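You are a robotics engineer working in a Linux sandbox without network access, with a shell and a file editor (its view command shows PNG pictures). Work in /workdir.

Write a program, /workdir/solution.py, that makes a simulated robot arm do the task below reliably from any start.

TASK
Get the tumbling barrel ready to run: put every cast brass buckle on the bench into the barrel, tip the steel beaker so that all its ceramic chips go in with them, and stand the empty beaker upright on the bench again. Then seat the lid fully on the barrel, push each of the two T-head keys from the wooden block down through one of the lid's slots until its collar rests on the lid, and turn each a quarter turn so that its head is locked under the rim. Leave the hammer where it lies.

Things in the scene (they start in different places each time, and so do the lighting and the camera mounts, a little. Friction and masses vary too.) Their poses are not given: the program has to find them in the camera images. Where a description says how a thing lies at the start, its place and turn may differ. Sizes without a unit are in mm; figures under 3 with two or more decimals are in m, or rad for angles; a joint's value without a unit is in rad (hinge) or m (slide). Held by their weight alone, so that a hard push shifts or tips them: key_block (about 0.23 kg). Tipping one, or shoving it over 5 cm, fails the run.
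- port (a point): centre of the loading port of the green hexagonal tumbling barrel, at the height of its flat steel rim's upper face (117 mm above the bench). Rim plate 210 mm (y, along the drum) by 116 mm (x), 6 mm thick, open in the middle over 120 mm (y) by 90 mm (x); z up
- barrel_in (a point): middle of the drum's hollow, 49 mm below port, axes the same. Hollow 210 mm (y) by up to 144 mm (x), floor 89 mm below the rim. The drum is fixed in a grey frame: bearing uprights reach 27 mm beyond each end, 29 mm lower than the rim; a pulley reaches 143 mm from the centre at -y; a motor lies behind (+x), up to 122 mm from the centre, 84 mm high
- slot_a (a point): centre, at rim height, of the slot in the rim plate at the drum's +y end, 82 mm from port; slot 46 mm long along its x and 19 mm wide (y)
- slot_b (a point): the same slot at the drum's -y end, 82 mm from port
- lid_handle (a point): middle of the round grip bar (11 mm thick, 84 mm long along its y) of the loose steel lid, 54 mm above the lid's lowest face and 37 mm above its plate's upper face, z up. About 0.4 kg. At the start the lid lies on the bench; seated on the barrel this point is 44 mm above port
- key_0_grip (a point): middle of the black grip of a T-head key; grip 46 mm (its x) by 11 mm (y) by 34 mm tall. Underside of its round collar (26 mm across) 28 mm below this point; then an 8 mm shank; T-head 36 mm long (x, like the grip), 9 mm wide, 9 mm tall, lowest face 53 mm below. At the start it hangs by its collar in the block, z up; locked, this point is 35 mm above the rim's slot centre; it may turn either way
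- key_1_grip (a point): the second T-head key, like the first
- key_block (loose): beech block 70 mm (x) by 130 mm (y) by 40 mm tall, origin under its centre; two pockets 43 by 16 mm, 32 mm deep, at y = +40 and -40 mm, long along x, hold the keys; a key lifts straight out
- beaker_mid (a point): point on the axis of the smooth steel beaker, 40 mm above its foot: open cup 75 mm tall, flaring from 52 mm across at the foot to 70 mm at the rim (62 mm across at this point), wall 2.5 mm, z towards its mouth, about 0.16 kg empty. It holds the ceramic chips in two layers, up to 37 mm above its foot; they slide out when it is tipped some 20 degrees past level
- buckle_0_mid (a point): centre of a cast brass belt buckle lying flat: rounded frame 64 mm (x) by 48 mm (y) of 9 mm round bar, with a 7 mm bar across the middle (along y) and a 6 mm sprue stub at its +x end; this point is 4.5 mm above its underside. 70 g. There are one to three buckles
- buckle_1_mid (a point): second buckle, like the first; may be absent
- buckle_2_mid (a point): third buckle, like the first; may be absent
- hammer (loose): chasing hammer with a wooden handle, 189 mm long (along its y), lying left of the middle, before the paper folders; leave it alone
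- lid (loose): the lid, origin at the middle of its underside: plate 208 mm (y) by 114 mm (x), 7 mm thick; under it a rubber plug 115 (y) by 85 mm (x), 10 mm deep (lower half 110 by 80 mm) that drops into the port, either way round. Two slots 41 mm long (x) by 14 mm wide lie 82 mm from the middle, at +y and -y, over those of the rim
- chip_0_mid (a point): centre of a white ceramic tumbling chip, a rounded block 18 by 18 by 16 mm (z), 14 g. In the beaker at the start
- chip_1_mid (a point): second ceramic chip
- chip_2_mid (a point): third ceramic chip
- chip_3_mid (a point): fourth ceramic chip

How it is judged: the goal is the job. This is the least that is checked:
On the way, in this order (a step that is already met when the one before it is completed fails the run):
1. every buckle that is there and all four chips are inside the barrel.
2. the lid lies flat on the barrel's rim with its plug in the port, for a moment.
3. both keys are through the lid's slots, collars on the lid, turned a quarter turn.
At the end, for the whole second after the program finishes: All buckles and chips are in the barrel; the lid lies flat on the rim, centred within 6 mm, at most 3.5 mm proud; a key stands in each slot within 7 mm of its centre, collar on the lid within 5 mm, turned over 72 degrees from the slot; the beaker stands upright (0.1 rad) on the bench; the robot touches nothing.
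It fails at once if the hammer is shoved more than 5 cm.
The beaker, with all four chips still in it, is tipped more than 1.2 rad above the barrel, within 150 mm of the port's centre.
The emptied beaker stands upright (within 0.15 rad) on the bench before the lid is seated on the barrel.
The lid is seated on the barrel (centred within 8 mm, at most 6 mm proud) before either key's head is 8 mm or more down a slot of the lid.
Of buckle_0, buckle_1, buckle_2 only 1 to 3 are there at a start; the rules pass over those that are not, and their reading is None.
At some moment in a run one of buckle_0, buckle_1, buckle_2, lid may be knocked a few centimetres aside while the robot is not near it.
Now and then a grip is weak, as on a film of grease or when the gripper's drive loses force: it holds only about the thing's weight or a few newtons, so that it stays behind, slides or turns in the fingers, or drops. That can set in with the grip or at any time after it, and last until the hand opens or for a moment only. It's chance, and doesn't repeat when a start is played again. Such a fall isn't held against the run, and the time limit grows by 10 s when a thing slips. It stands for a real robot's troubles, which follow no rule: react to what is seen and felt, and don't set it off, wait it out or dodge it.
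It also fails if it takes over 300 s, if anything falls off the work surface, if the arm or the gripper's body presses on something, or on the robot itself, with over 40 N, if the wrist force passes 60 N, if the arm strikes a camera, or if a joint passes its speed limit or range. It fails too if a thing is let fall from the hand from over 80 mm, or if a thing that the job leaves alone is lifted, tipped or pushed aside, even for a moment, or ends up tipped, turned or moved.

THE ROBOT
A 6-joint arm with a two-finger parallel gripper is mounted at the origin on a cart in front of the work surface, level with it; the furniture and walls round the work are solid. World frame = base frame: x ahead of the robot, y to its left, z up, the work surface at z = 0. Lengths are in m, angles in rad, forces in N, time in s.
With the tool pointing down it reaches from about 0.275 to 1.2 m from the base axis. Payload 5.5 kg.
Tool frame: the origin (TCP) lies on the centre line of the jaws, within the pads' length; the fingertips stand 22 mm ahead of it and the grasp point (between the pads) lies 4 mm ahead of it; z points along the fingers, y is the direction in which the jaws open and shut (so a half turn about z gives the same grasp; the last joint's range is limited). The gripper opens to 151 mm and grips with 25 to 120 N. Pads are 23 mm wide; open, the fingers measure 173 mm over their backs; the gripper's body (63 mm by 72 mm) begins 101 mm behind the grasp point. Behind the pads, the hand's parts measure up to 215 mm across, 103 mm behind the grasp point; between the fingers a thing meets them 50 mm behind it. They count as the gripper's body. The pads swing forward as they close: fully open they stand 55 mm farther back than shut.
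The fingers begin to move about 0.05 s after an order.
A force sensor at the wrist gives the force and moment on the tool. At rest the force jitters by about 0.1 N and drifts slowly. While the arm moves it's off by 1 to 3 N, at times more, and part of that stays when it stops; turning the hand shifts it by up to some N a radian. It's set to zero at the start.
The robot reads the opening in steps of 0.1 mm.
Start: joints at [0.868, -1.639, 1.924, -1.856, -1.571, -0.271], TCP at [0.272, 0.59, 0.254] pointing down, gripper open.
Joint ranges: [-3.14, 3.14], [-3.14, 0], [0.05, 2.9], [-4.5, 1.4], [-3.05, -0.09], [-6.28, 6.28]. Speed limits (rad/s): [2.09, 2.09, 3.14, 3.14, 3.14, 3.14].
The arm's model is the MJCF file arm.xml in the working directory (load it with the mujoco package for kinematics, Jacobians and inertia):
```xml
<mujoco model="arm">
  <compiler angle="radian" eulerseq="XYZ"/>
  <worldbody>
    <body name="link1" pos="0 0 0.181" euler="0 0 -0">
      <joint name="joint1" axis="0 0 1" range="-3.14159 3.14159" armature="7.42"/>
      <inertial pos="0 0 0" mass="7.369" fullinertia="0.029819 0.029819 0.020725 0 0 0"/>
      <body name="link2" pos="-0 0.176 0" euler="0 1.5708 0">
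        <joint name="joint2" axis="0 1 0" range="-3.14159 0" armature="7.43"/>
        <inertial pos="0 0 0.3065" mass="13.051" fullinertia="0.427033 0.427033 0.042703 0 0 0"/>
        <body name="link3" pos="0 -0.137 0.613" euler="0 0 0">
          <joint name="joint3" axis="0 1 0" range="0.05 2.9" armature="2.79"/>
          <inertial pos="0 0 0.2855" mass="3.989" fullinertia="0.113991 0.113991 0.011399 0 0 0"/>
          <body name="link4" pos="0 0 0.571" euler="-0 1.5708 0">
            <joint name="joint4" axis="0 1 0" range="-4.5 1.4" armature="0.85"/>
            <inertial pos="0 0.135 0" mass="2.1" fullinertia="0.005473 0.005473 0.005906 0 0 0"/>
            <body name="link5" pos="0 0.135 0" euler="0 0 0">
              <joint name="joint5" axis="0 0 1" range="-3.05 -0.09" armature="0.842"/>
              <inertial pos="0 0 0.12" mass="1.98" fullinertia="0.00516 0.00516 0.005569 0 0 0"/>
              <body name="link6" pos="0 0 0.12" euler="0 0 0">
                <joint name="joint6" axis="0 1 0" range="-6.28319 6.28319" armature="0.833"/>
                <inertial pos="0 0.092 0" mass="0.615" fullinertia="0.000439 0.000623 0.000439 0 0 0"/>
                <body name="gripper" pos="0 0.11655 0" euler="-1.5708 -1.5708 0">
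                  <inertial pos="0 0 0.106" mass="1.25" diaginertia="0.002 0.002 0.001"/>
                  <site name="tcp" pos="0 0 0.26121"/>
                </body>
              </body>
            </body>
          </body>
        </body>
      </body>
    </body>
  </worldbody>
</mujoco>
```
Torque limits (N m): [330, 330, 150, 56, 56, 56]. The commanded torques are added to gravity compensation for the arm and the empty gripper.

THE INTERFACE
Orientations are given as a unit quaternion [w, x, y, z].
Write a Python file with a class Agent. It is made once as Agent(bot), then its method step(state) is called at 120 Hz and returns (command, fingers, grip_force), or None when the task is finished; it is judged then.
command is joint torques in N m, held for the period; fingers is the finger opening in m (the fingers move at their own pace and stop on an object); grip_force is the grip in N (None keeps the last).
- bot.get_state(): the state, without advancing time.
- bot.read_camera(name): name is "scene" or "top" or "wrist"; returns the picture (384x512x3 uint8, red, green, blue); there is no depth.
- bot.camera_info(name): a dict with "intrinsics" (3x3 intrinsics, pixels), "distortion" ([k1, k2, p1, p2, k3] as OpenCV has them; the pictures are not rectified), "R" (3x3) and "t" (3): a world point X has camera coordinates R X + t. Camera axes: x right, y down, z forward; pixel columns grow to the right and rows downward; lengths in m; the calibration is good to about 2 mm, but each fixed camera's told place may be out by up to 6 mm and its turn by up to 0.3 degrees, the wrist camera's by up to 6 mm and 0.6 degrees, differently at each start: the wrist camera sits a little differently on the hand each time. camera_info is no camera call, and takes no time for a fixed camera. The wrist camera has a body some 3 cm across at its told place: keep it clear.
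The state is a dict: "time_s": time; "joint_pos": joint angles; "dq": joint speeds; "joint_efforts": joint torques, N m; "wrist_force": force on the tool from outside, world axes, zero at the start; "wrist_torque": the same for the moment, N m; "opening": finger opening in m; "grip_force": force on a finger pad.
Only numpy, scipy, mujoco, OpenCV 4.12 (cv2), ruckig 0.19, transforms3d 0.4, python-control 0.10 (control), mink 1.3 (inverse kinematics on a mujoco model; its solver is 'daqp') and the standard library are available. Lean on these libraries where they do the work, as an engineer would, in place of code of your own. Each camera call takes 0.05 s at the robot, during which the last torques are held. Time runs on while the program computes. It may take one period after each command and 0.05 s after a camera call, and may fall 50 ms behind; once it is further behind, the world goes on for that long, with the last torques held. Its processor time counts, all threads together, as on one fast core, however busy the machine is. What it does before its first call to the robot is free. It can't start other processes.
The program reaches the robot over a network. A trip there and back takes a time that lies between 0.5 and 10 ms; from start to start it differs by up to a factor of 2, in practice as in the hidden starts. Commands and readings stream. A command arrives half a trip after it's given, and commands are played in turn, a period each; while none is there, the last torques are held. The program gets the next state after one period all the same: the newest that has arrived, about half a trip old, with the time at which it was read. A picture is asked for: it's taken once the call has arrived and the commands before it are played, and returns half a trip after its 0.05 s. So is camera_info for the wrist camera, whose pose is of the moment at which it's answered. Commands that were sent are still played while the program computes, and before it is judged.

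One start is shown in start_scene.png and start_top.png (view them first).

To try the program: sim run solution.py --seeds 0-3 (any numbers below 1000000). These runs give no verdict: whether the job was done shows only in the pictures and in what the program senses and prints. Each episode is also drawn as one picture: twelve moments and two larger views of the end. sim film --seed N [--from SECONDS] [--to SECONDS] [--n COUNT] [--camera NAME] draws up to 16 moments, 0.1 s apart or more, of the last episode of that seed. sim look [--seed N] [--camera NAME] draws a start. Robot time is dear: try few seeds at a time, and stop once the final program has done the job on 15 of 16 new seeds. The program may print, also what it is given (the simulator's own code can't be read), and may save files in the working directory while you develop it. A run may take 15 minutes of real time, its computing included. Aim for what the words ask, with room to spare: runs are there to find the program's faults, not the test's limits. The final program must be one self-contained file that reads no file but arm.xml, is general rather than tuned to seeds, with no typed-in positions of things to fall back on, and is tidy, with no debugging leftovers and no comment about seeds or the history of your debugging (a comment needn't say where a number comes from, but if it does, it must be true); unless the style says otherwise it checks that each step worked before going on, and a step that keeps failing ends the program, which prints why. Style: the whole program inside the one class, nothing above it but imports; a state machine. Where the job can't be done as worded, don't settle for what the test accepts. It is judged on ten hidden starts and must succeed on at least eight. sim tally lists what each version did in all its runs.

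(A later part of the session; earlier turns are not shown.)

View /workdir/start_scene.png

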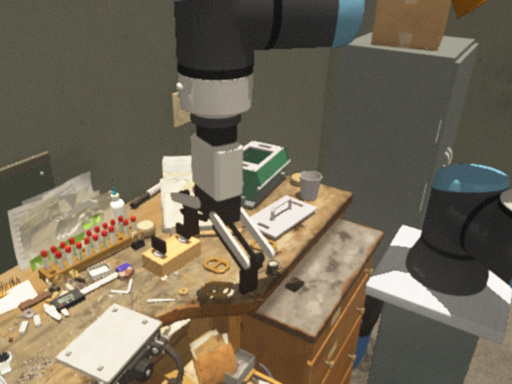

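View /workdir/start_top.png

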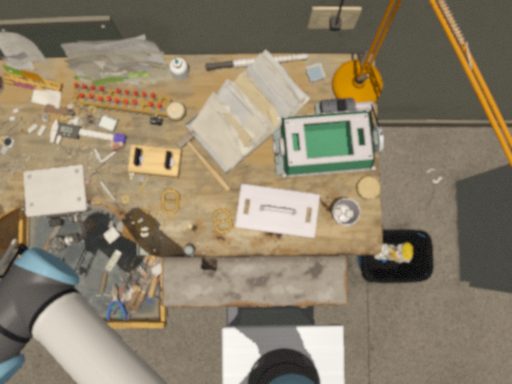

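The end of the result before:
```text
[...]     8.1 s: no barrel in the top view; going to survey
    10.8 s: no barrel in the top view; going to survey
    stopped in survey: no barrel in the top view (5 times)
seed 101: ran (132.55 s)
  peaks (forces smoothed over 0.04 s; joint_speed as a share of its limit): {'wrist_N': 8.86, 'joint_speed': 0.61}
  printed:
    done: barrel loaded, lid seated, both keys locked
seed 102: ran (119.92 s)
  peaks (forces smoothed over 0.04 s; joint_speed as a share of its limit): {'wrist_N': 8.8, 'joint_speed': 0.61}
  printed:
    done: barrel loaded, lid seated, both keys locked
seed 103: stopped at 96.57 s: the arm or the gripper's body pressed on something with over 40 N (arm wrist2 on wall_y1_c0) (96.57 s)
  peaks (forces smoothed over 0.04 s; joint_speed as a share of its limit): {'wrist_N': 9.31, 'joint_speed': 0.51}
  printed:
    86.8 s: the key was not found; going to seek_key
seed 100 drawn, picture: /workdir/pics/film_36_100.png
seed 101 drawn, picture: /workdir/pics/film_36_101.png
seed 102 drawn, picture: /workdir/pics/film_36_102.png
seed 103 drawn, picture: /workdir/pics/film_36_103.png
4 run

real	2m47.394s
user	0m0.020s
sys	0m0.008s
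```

```bash
cd /workdir && sim look --seed 100 --camera top; sim look --seed 103 --camera top; ls -t pics | head -4
```

View /workdir/pics/film_36_103.png

```text
picture: /workdir/pics/look_15.png
picture: /workdir/pics/look_16.png
look_16.png
look_15.png
film_36_103.png
film_36_102.png
```

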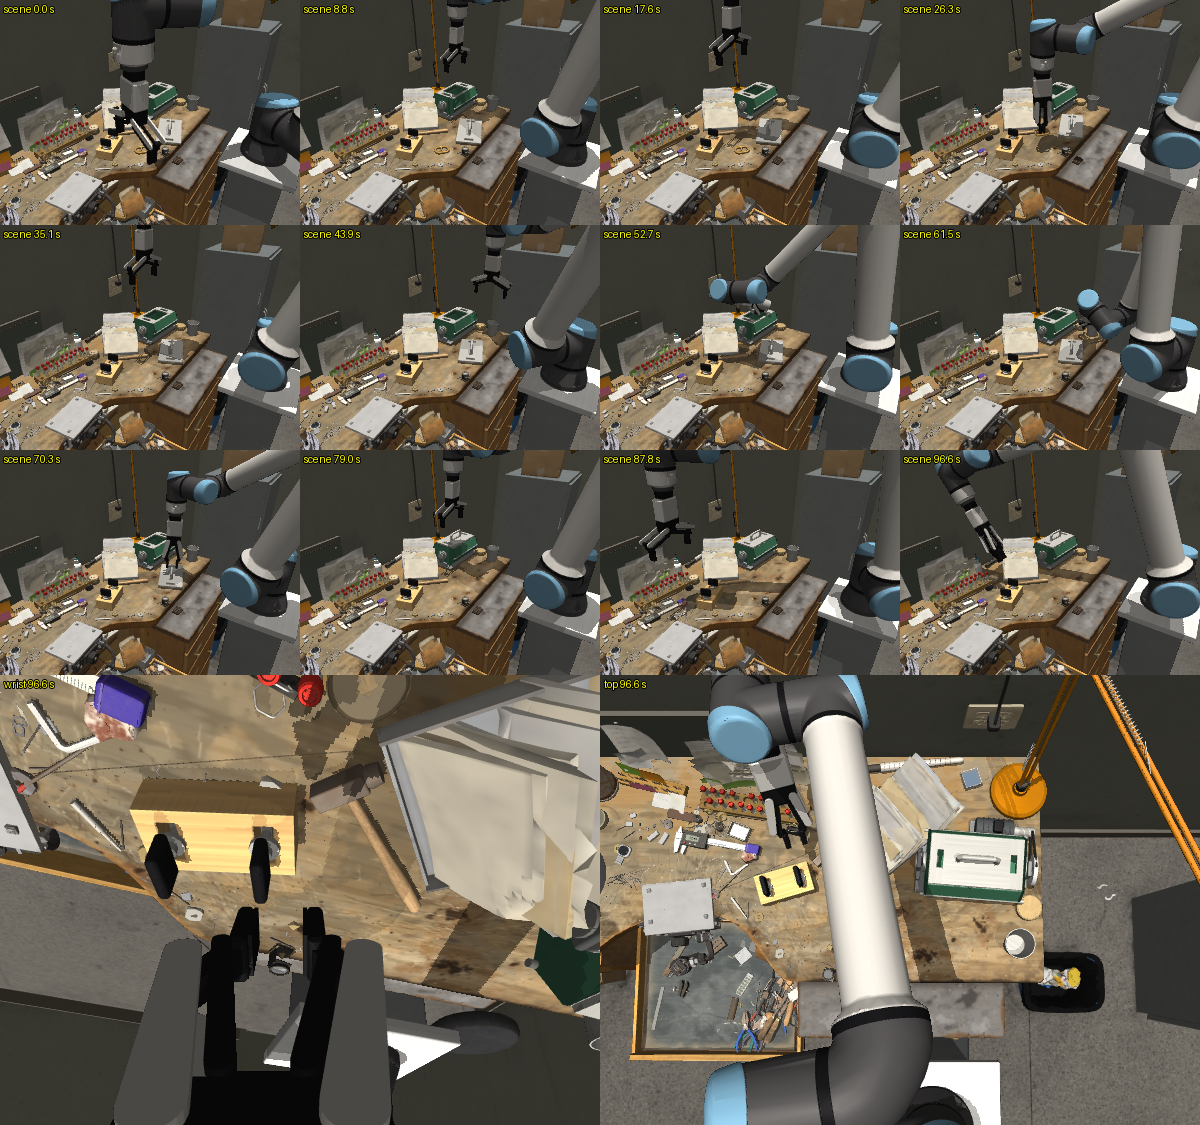

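View /workdir/pics/look_15.png

View /workdir/pics/look_16.png

```bash
cd /workdir && cat dev/wrap.py dev/off.py dev/ed.py; ls data | head -80; ls pics | grep look; sim --help; sim tally | tail -15
```

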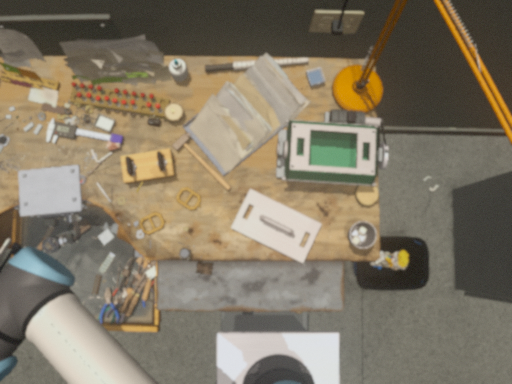

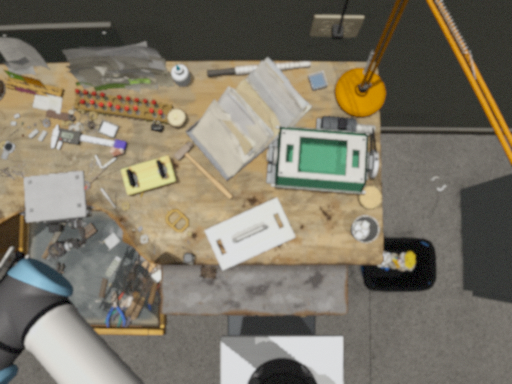

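```text

import pickle as _pk, time as _tm
_Base = Agent
class Agent(_Base):
    def __init__(s, bot):
        np.set_printoptions(precision=4, suppress=True, linewidth=160)
        s._log=[]; s._views=[]; s._ev=[]; s._name=''
        super().__init__(bot)
        s._m0=s.mount.copy()
        s._id='%s_%04d'%(_tm.strftime('%H%M%S'),int(abs(s.q[0])*1e7+abs(s.q[3])*1e8)%10000)
    def run(s):
        state=s.first() if hasattr(s,'first') else s.survey
        try:
            while state is not None:
                s._name=state.__name__; s._ev.append((s.sensed['time_s'],s._name))
                state=yield from state()
                if hasattr(s,'redirect'): state=s.redirect(state)
            print('DONE')
        except s.Stop as r:
            print('STOPPED in',s._name,r)
        except Exception:
            import traceback; print(traceback.format_exc())
        yield from s.wait(0.1)
        im=[s.bot.read_camera(n) for n in ('top','scene','wrist')]
        print('id',s._id,' '.join('%s@%.0f'%(n,t) for t,n in s._ev))
        _pk.dump(dict(log=np.array(s._log),views=s._views,ev=s._ev,mount=s.mount,m0=s._m0,barrel=s.barrel,end=im),open('data/r_%s.pkl'%s._id,'wb'))
    def picture(s,name):
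        v=yield from super().picture(name)
        s._views.append(dict(t=s.sensed['time_s'],st=s._name,image=v.image,hand=v.hand,told=v.told,matrix=v.matrix,distortion=v.distortion,rows=v.rows))
        return v
    def fit(s,name,*a,**k):
        r=yield from super().fit(name,*a,**k)
        if VERBOSE: print('   %.1f fit %s %s %.2f'%(s.sensed['time_s'],name,r[0],r[1]))
        return r
    def step(s,st):
        s._log.append(np.r_[st['time_s'],st['opening'],st['grip_force'],s.fingers,s.grip,st['wrist_force'],st['wrist_torque'],s.pose,s.q-st['joint_pos'],st['joint_pos']])
        return super().step(st)
VERBOSE=False
import sys,glob,pickle,os,numpy as np,cv2,mujoco,importlib
sys.path.insert(0,'/workdir')
from types import SimpleNamespace
from solution import Agent
np.set_printoptions(precision=4,suppress=True,linewidth=160)
def load(tag):
    D=pickle.load(open(sorted(glob.glob('/workdir/data/r_*%s*.pkl'%tag),key=os.path.getmtime)[-1],'rb'))
    A=Agent.__new__(Agent);A.arm=mujoco.MjModel.from_xml_path('/workdir/arm.xml');A.data=mujoco.MjData(A.arm)
    A.solver=A.build_solver();A.shapes=A.build_shapes();A.mount=D['mount'];A.barrel=D['barrel'];A.wait=lambda s:iter(())
    V=[]
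    for v in D['views']:
        v=SimpleNamespace(**v);l=np.log(v.image.astype(np.float32)+8);h,lo=l.max(2),l.min(2);v.grey=lo-h;v.vivid=h-lo;v.dark=-h;v.pale=lo;v.black=np.maximum(lo-2*h,-4.8);V.append(v)
    return A,V,D
def run(g):
    try:
        while 1:next(g)
    except StopIteration as e:return e.value
def at(V,t): return min(V,key=lambda v:abs(v.t-t))
s=open('/workdir/solution.py').read()
def R(a,b):
    global s
    assert s.count(a)==1,(s.count(a),a)
    s=s.replace(a,b)
def B(a,b,new):
    global s
    i=s.index(a);j=s.index(b,i) if b else len(s)
    s=s[:i]+new+s[j:]
def W(): open('/workdir/solution.py','w').write(s)
e1.pkl
r_083005_8328.pkl
r_083152_8328.pkl
r_083407_8328.pkl
r_083716_8328.pkl
r_084150_8329.pkl
r_084528_8328.pkl
r_084528_8330.pkl
r_084528_8332.pkl
r_090816_8324.pkl
r_090816_8330.pkl
r_090816_8332.pkl
r_090816_8333.pkl
r_091444_8324.pkl
r_091444_8330.pkl
r_091444_8332.pkl
r_091444_8333.pkl
r_091855_8330.pkl
r_091855_8332.pkl
r_091855_8333.pkl
r_092603_0092.pkl
r_092603_0678.pkl
r_092603_8683.pkl
r_092603_9409.pkl
r_093201_8683.pkl
r_093202_8852.pkl
r_093202_9138.pkl
look_1.png
look_10.png
look_11.png
look_12.png
look_13.png
look_14.png
look_15.png
look_16.png
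look_2.png
look_3.png
look_4.png
look_5.png
look_6.png
look_7.png
look_8.png
look_9.png
usage: sim [-h] {run,look,film,tally} ...

positional arguments:
  {run,look,film,tally}

options:
  -h, --help            show this help message and exit
versions 1-9: 12 runs
version 10, dev/run_1927.py: 4 runs, on seeds 20-23; peak wrist force 9 N, highest fall 42 mm, largest shift of a thing to be left alone 0 mm
version 11, dev/run_2092.py: 4 runs, on seeds 20-23; peak wrist force 13 N, highest fall 40 mm, largest shift of a thing to be left alone 0 mm
version 12, dev/run_2286.py: 1 runs, on seeds 8; peak wrist force 10 N, highest fall 5 mm, largest shift of a thing to be left alone 0 mm
version 13, dev/run_2287.py: 1 runs, on seeds 11; peak wrist force 13 N, highest fall 82 mm, largest shift of a thing to be left alone 0 mm
version 14, dev/run_2285.py: 2 runs, on seeds 21,23; peak wrist force 13 N, highest fall 43 mm, largest shift of a thing to be left alone 0 mm
version 15, dev/run_2484.py: 1 runs, on seeds 8; peak wrist force 12 N, highest fall 5 mm, largest shift of a thing to be left alone 0 mm
version 16, dev/run_2483.py: 2 runs, on seeds 21,23; peak wrist force 12 N, highest fall 35 mm, largest shift of a thing to be left alone 0 mm
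version 17, dev/run_2485.py: 1 runs, on seeds 11; peak wrist force 12 N, highest fall 71 mm, largest shift of a thing to be left alone 0 mm
version 18, dev/run_2726.py: 1 runs, on seeds 26; peak wrist force 18 N, highest fall 86 mm, largest shift of a thing to be left alone 0 mm
version 19, dev/run_2724.py: 2 runs, on seeds 24-25; peak wrist force 13 N, highest fall 44 mm, largest shift of a thing to be left alone 0 mm
version 20, dev/run_2725.py: 1 runs, on seeds 8; peak wrist force 14 N, highest fall 89 mm, largest shift of a thing to be left alone 0 mm
version 21, solution.py as it stands: 4 runs, on seeds 100-103; peak wrist force 9 N, highest fall 105 mm, largest shift of a thing to be left alone 3 mm
```

View /workdir/pics/film_36_101.png

View /workdir/pics/film_36_102.png

```bash
cd /workdir && sim tally; sim tally --help; sim look --help; mkdir -p tops; time (for s in $(seq 100 139); do p=$(sim look --seed $s --camera top | awk '{print $2}'); mv $p tops/$s.png; done); ls tops | wc -l
```

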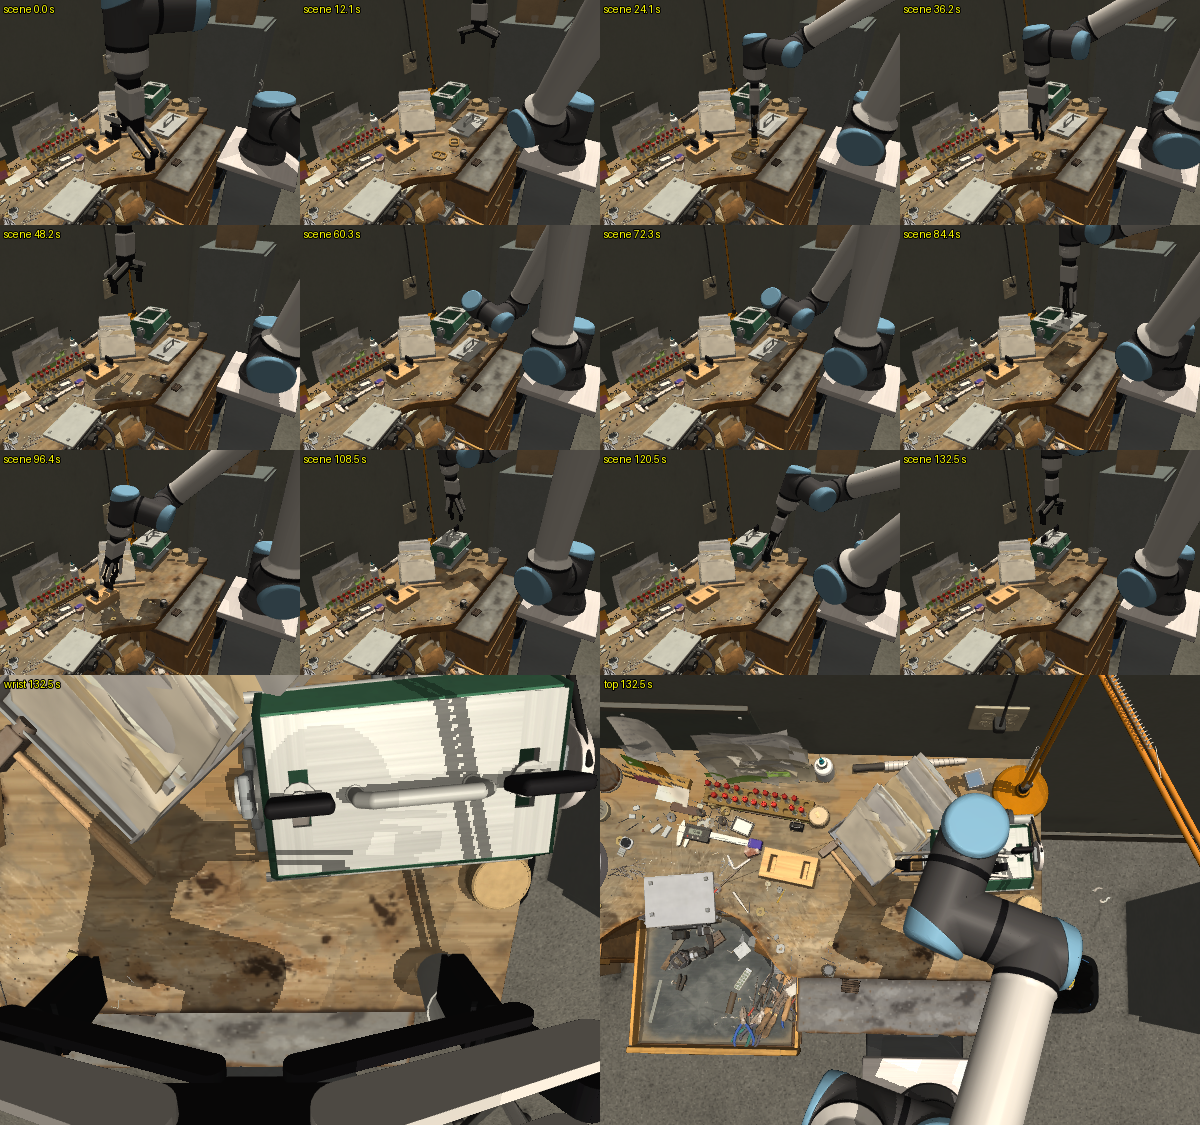

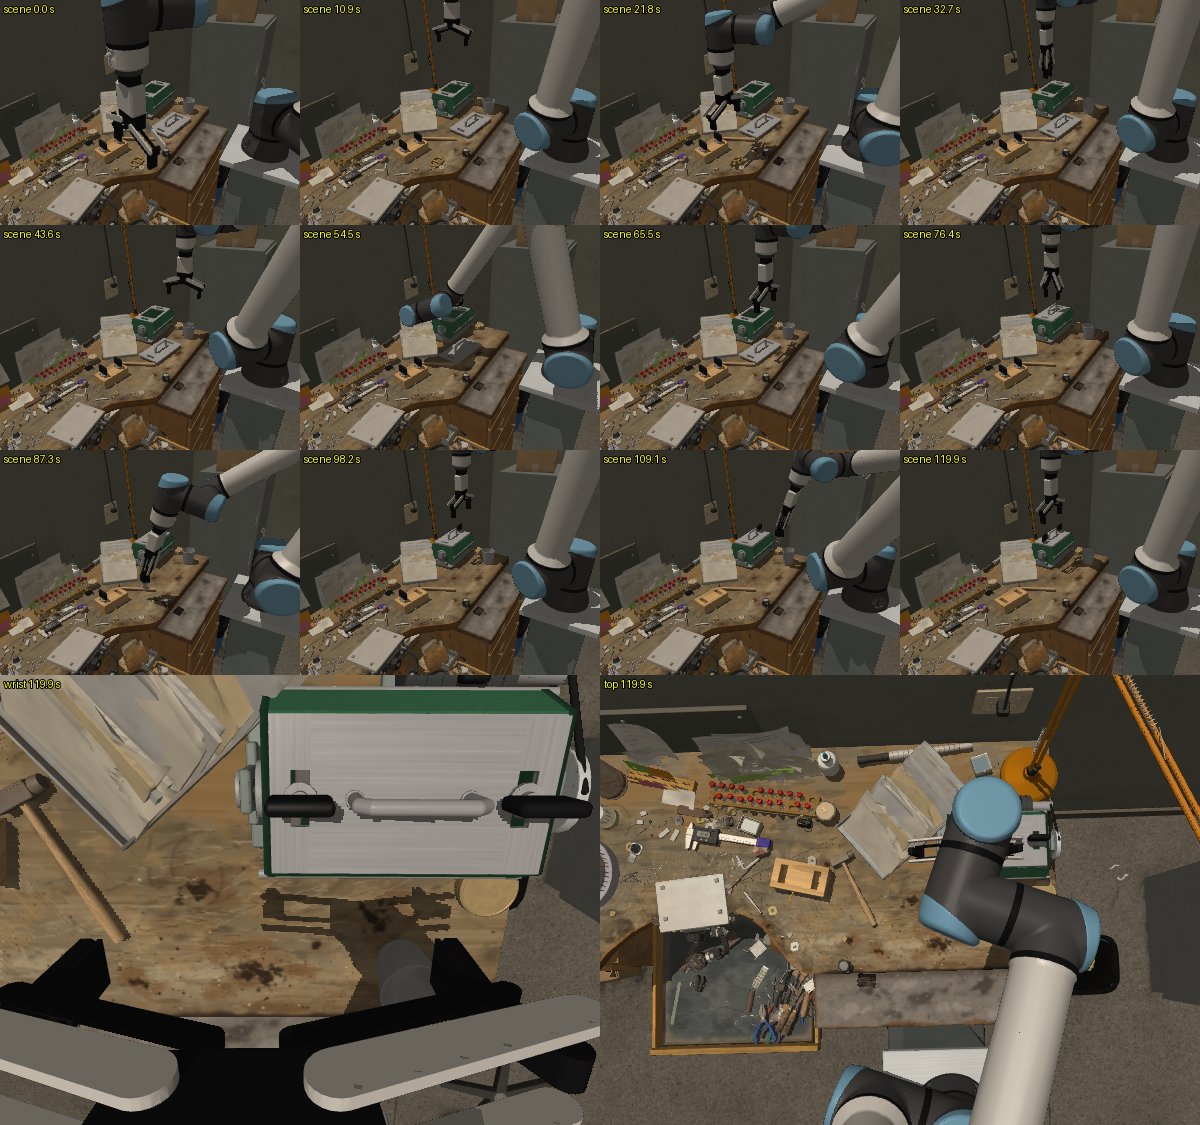

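```text
versions 1-9: 12 runs
version 10, dev/run_1927.py: 4 runs, on seeds 20-23; peak wrist force 9 N, highest fall 42 mm, largest shift of a thing to be left alone 0 mm
version 11, dev/run_2092.py: 4 runs, on seeds 20-23; peak wrist force 13 N, highest fall 40 mm, largest shift of a thing to be left alone 0 mm
version 12, dev/run_2286.py: 1 runs, on seeds 8; peak wrist force 10 N, highest fall 5 mm, largest shift of a thing to be left alone 0 mm
version 13, dev/run_2287.py: 1 runs, on seeds 11; peak wrist force 13 N, highest fall 82 mm, largest shift of a thing to be left alone 0 mm
version 14, dev/run_2285.py: 2 runs, on seeds 21,23; peak wrist force 13 N, highest fall 43 mm, largest shift of a thing to be left alone 0 mm
version 15, dev/run_2484.py: 1 runs, on seeds 8; peak wrist force 12 N, highest fall 5 mm, largest shift of a thing to be left alone 0 mm
version 16, dev/run_2483.py: 2 runs, on seeds 21,23; peak wrist force 12 N, highest fall 35 mm, largest shift of a thing to be left alone 0 mm
version 17, dev/run_2485.py: 1 runs, on seeds 11; peak wrist force 12 N, highest fall 71 mm, largest shift of a thing to be left alone 0 mm
version 18, dev/run_2726.py: 1 runs, on seeds 26; peak wrist force 18 N, highest fall 86 mm, largest shift of a thing to be left alone 0 mm
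version 19, dev/run_2724.py: 2 runs, on seeds 24-25; peak wrist force 13 N, highest fall 44 mm, largest shift of a thing to be left alone 0 mm
version 20, dev/run_2725.py: 1 runs, on seeds 8; peak wrist force 14 N, highest fall 89 mm, largest shift of a thing to be left alone 0 mm
version 21, solution.py as it stands: 4 runs, on seeds 100-103; peak wrist force 9 N, highest fall 105 mm, largest shift of a thing to be left alone 3 mm
usage: sim tally [-h] [program]

positional arguments:
  program

options:
  -h, --help  show this help message and exit
usage: sim look [-h] [--seed SEED] [--camera CAMERA]

options:
  -h, --help       show this help message and exit
  --seed SEED
  --camera CAMERA
40

real	1m26.536s
user	0m1.060s
sys	0m0.286s
```

```bash
cd /workdir && sim film --seed 101 --from 24 --to 44 --n 16 --camera wrist; sim film --seed 102 --from 22 --to 33 --n 16 --camera wrist; sim film --seed 103 --from 22 --to 33 --n 16 --camera wrist
```

```text
picture: /workdir/pics/part_5_101.png
picture: /workdir/pics/part_6_102.png
picture: /workdir/pics/part_7_103.png
```

View /workdir/pics/part_5_101.png

View /workdir/pics/part_6_102.png

View /workdir/pics/part_7_103.png

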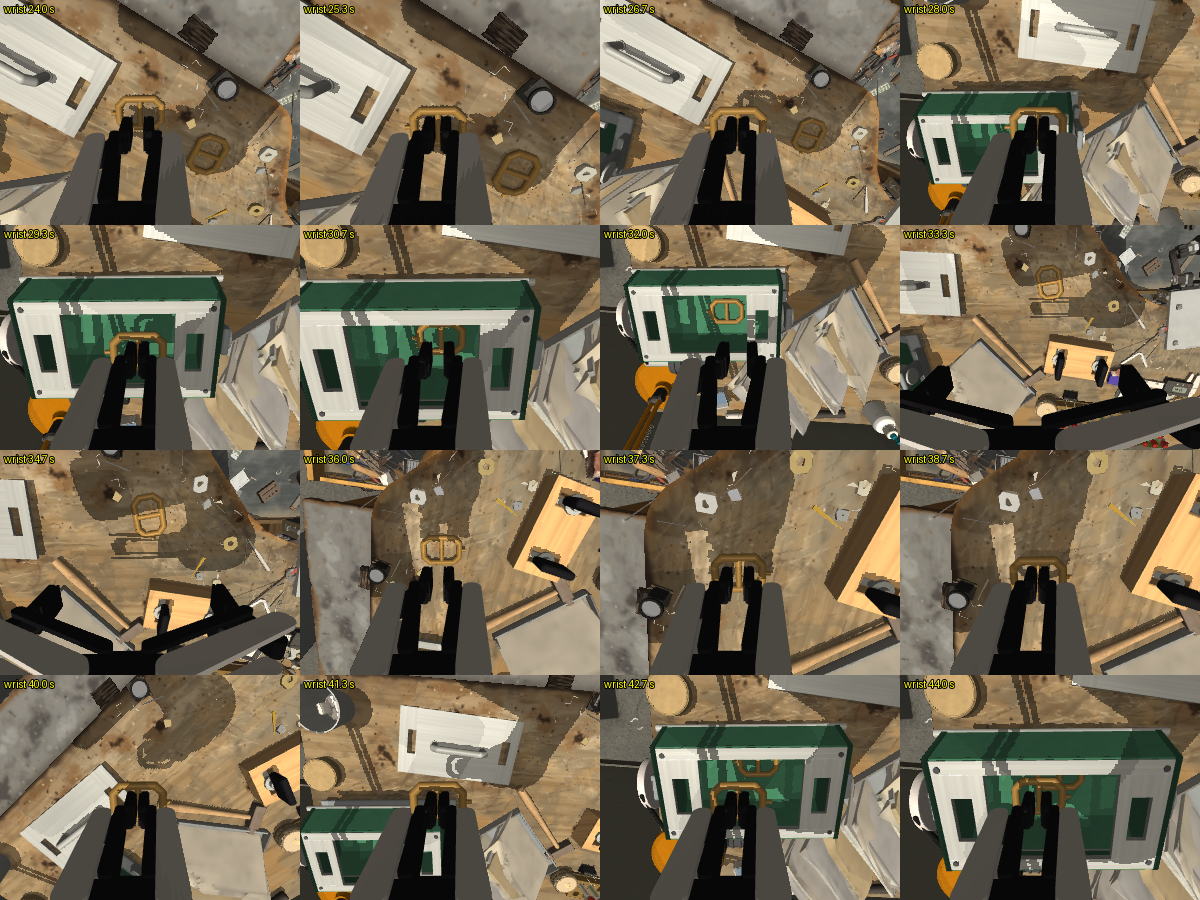

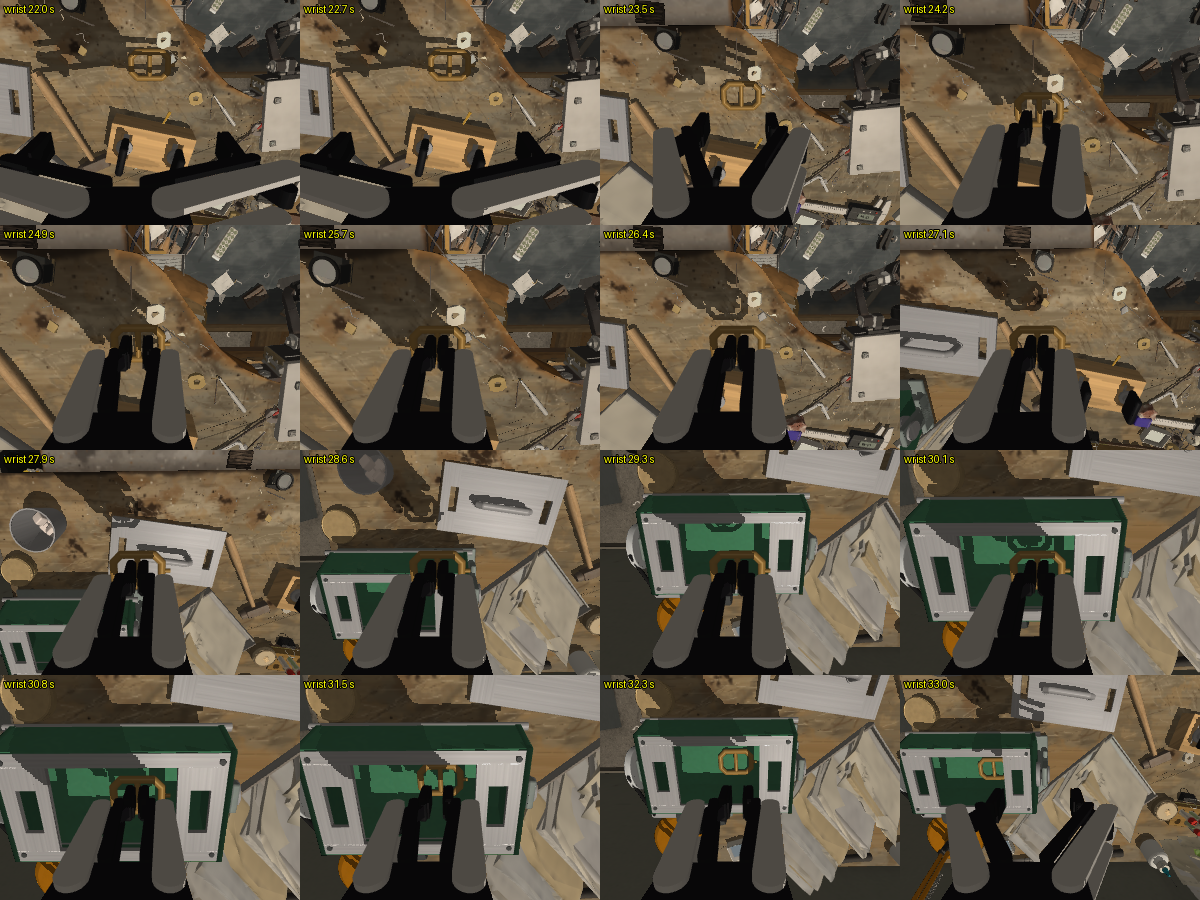

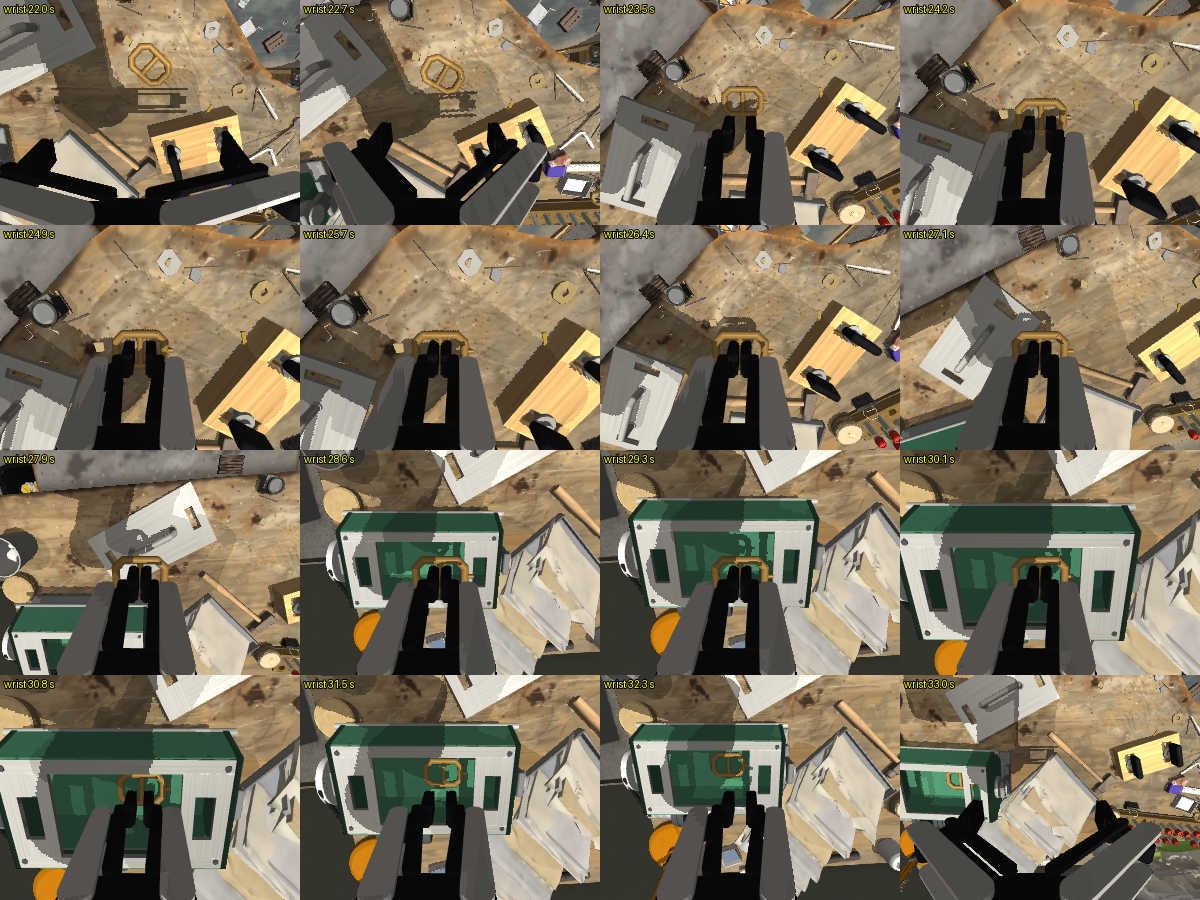

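```bash
cd /workdir && sim film --seed 103 --from 30.2 --to 31.7 --n 16 --camera wrist; sim film --seed 102 --from 30.7 --to 32.2 --n 16 --camera wrist;  sim film --seed 101 --from 44 --to 45.5 --n 16 --camera wrist
```

```text
picture: /workdir/pics/part_8_103.png
picture: /workdir/pics/part_9_102.png
picture: /workdir/pics/part_10_101.png
```

View /workdir/pics/part_8_103.png

View /workdir/pics/part_9_102.png

View /workdir/pics/part_10_101.png

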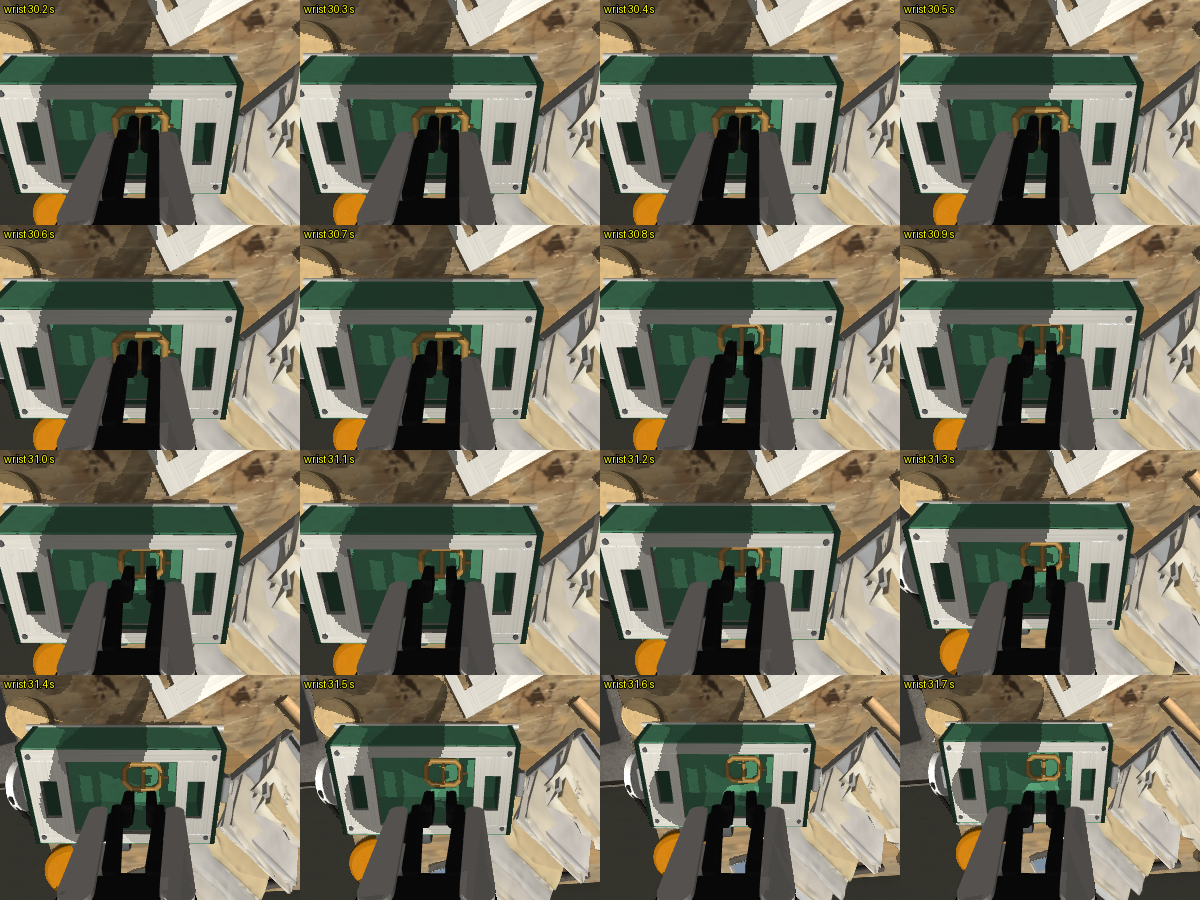

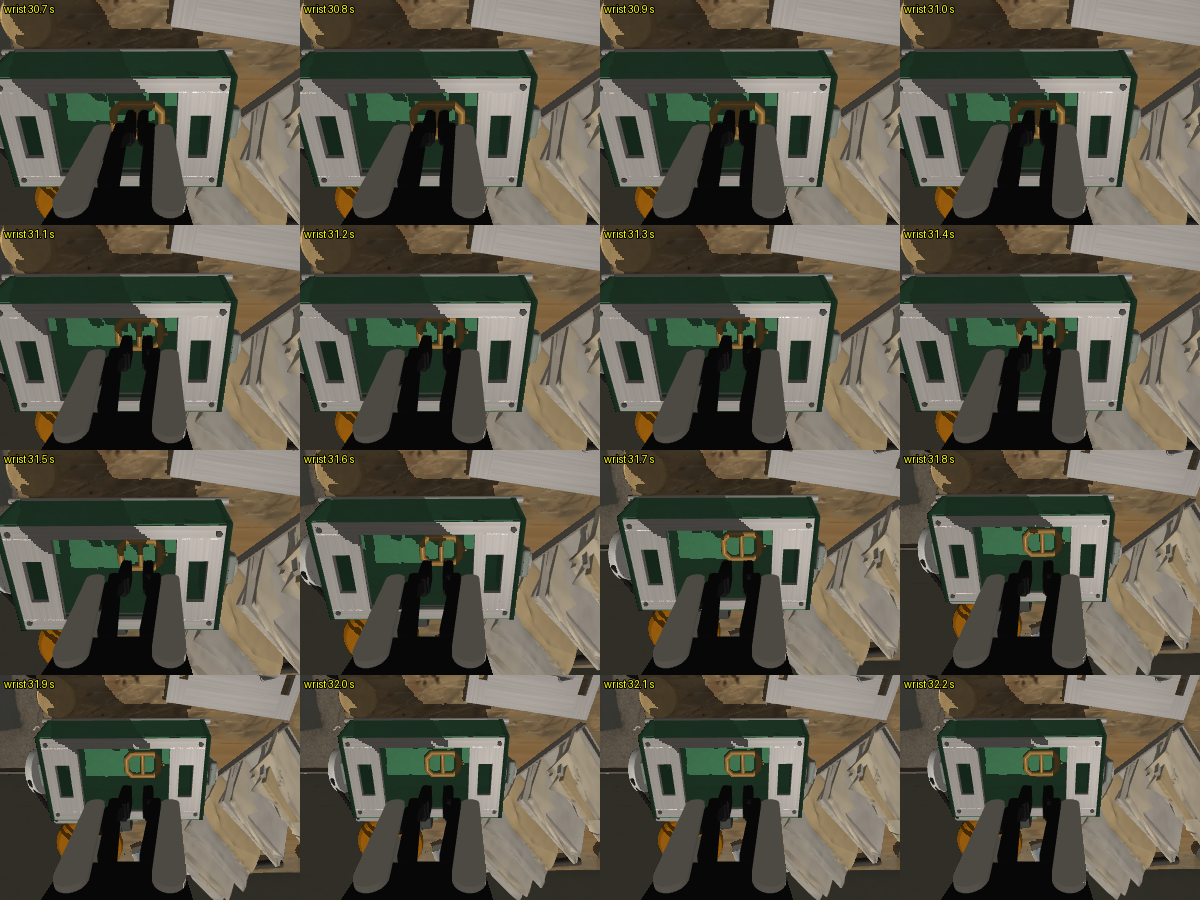

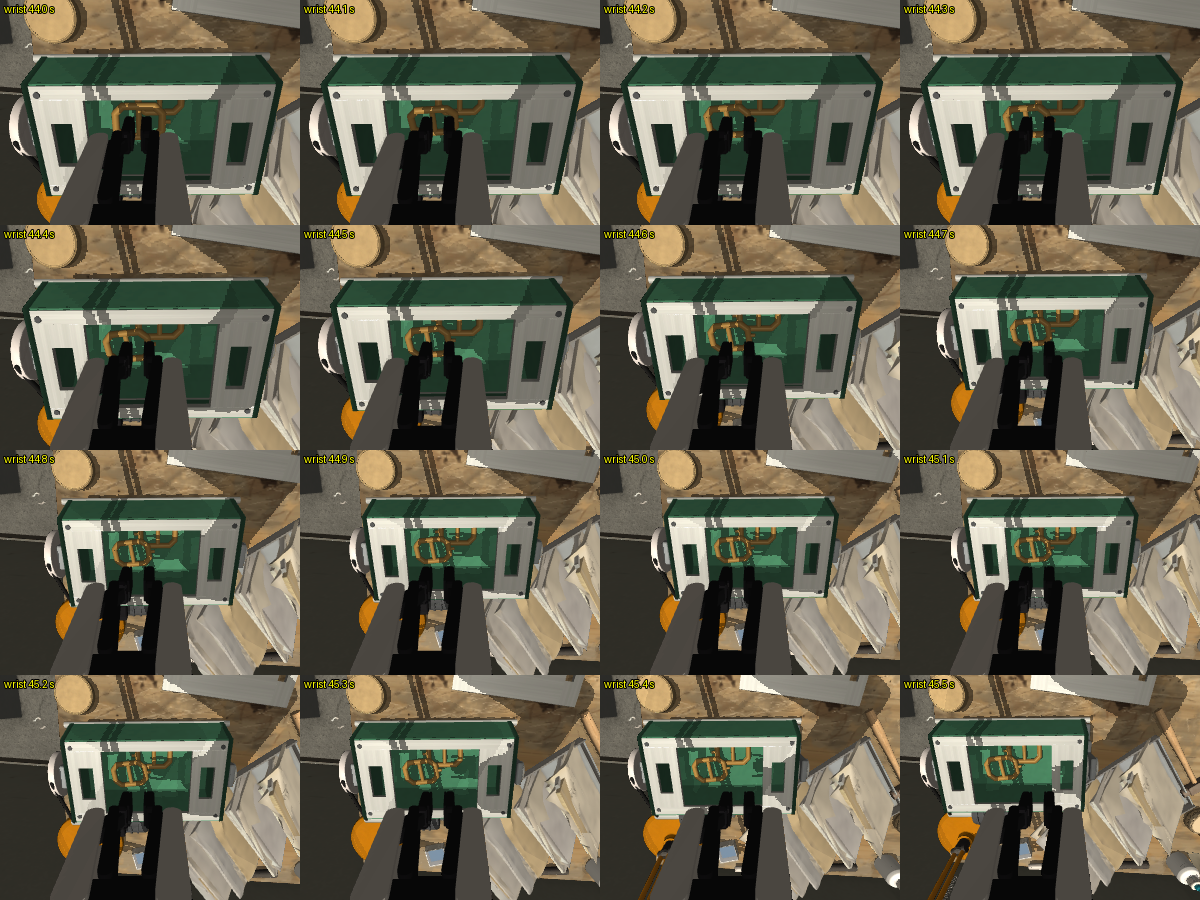

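```bash
cd /workdir && sim film --seed 101 --from 60 --to 75 --n 16 --camera wrist; sim film --seed 102 --from 47 --to 62 --n 16 --camera wrist;  sim film --seed 103 --from 47 --to 62 --n 16 --camera wrist
```

```text
picture: /workdir/pics/part_11_101.png
picture: /workdir/pics/part_12_102.png
picture: /workdir/pics/part_13_103.png
```

View /workdir/pics/part_11_101.png

View /workdir/pics/part_12_102.png

View /workdir/pics/part_13_103.png

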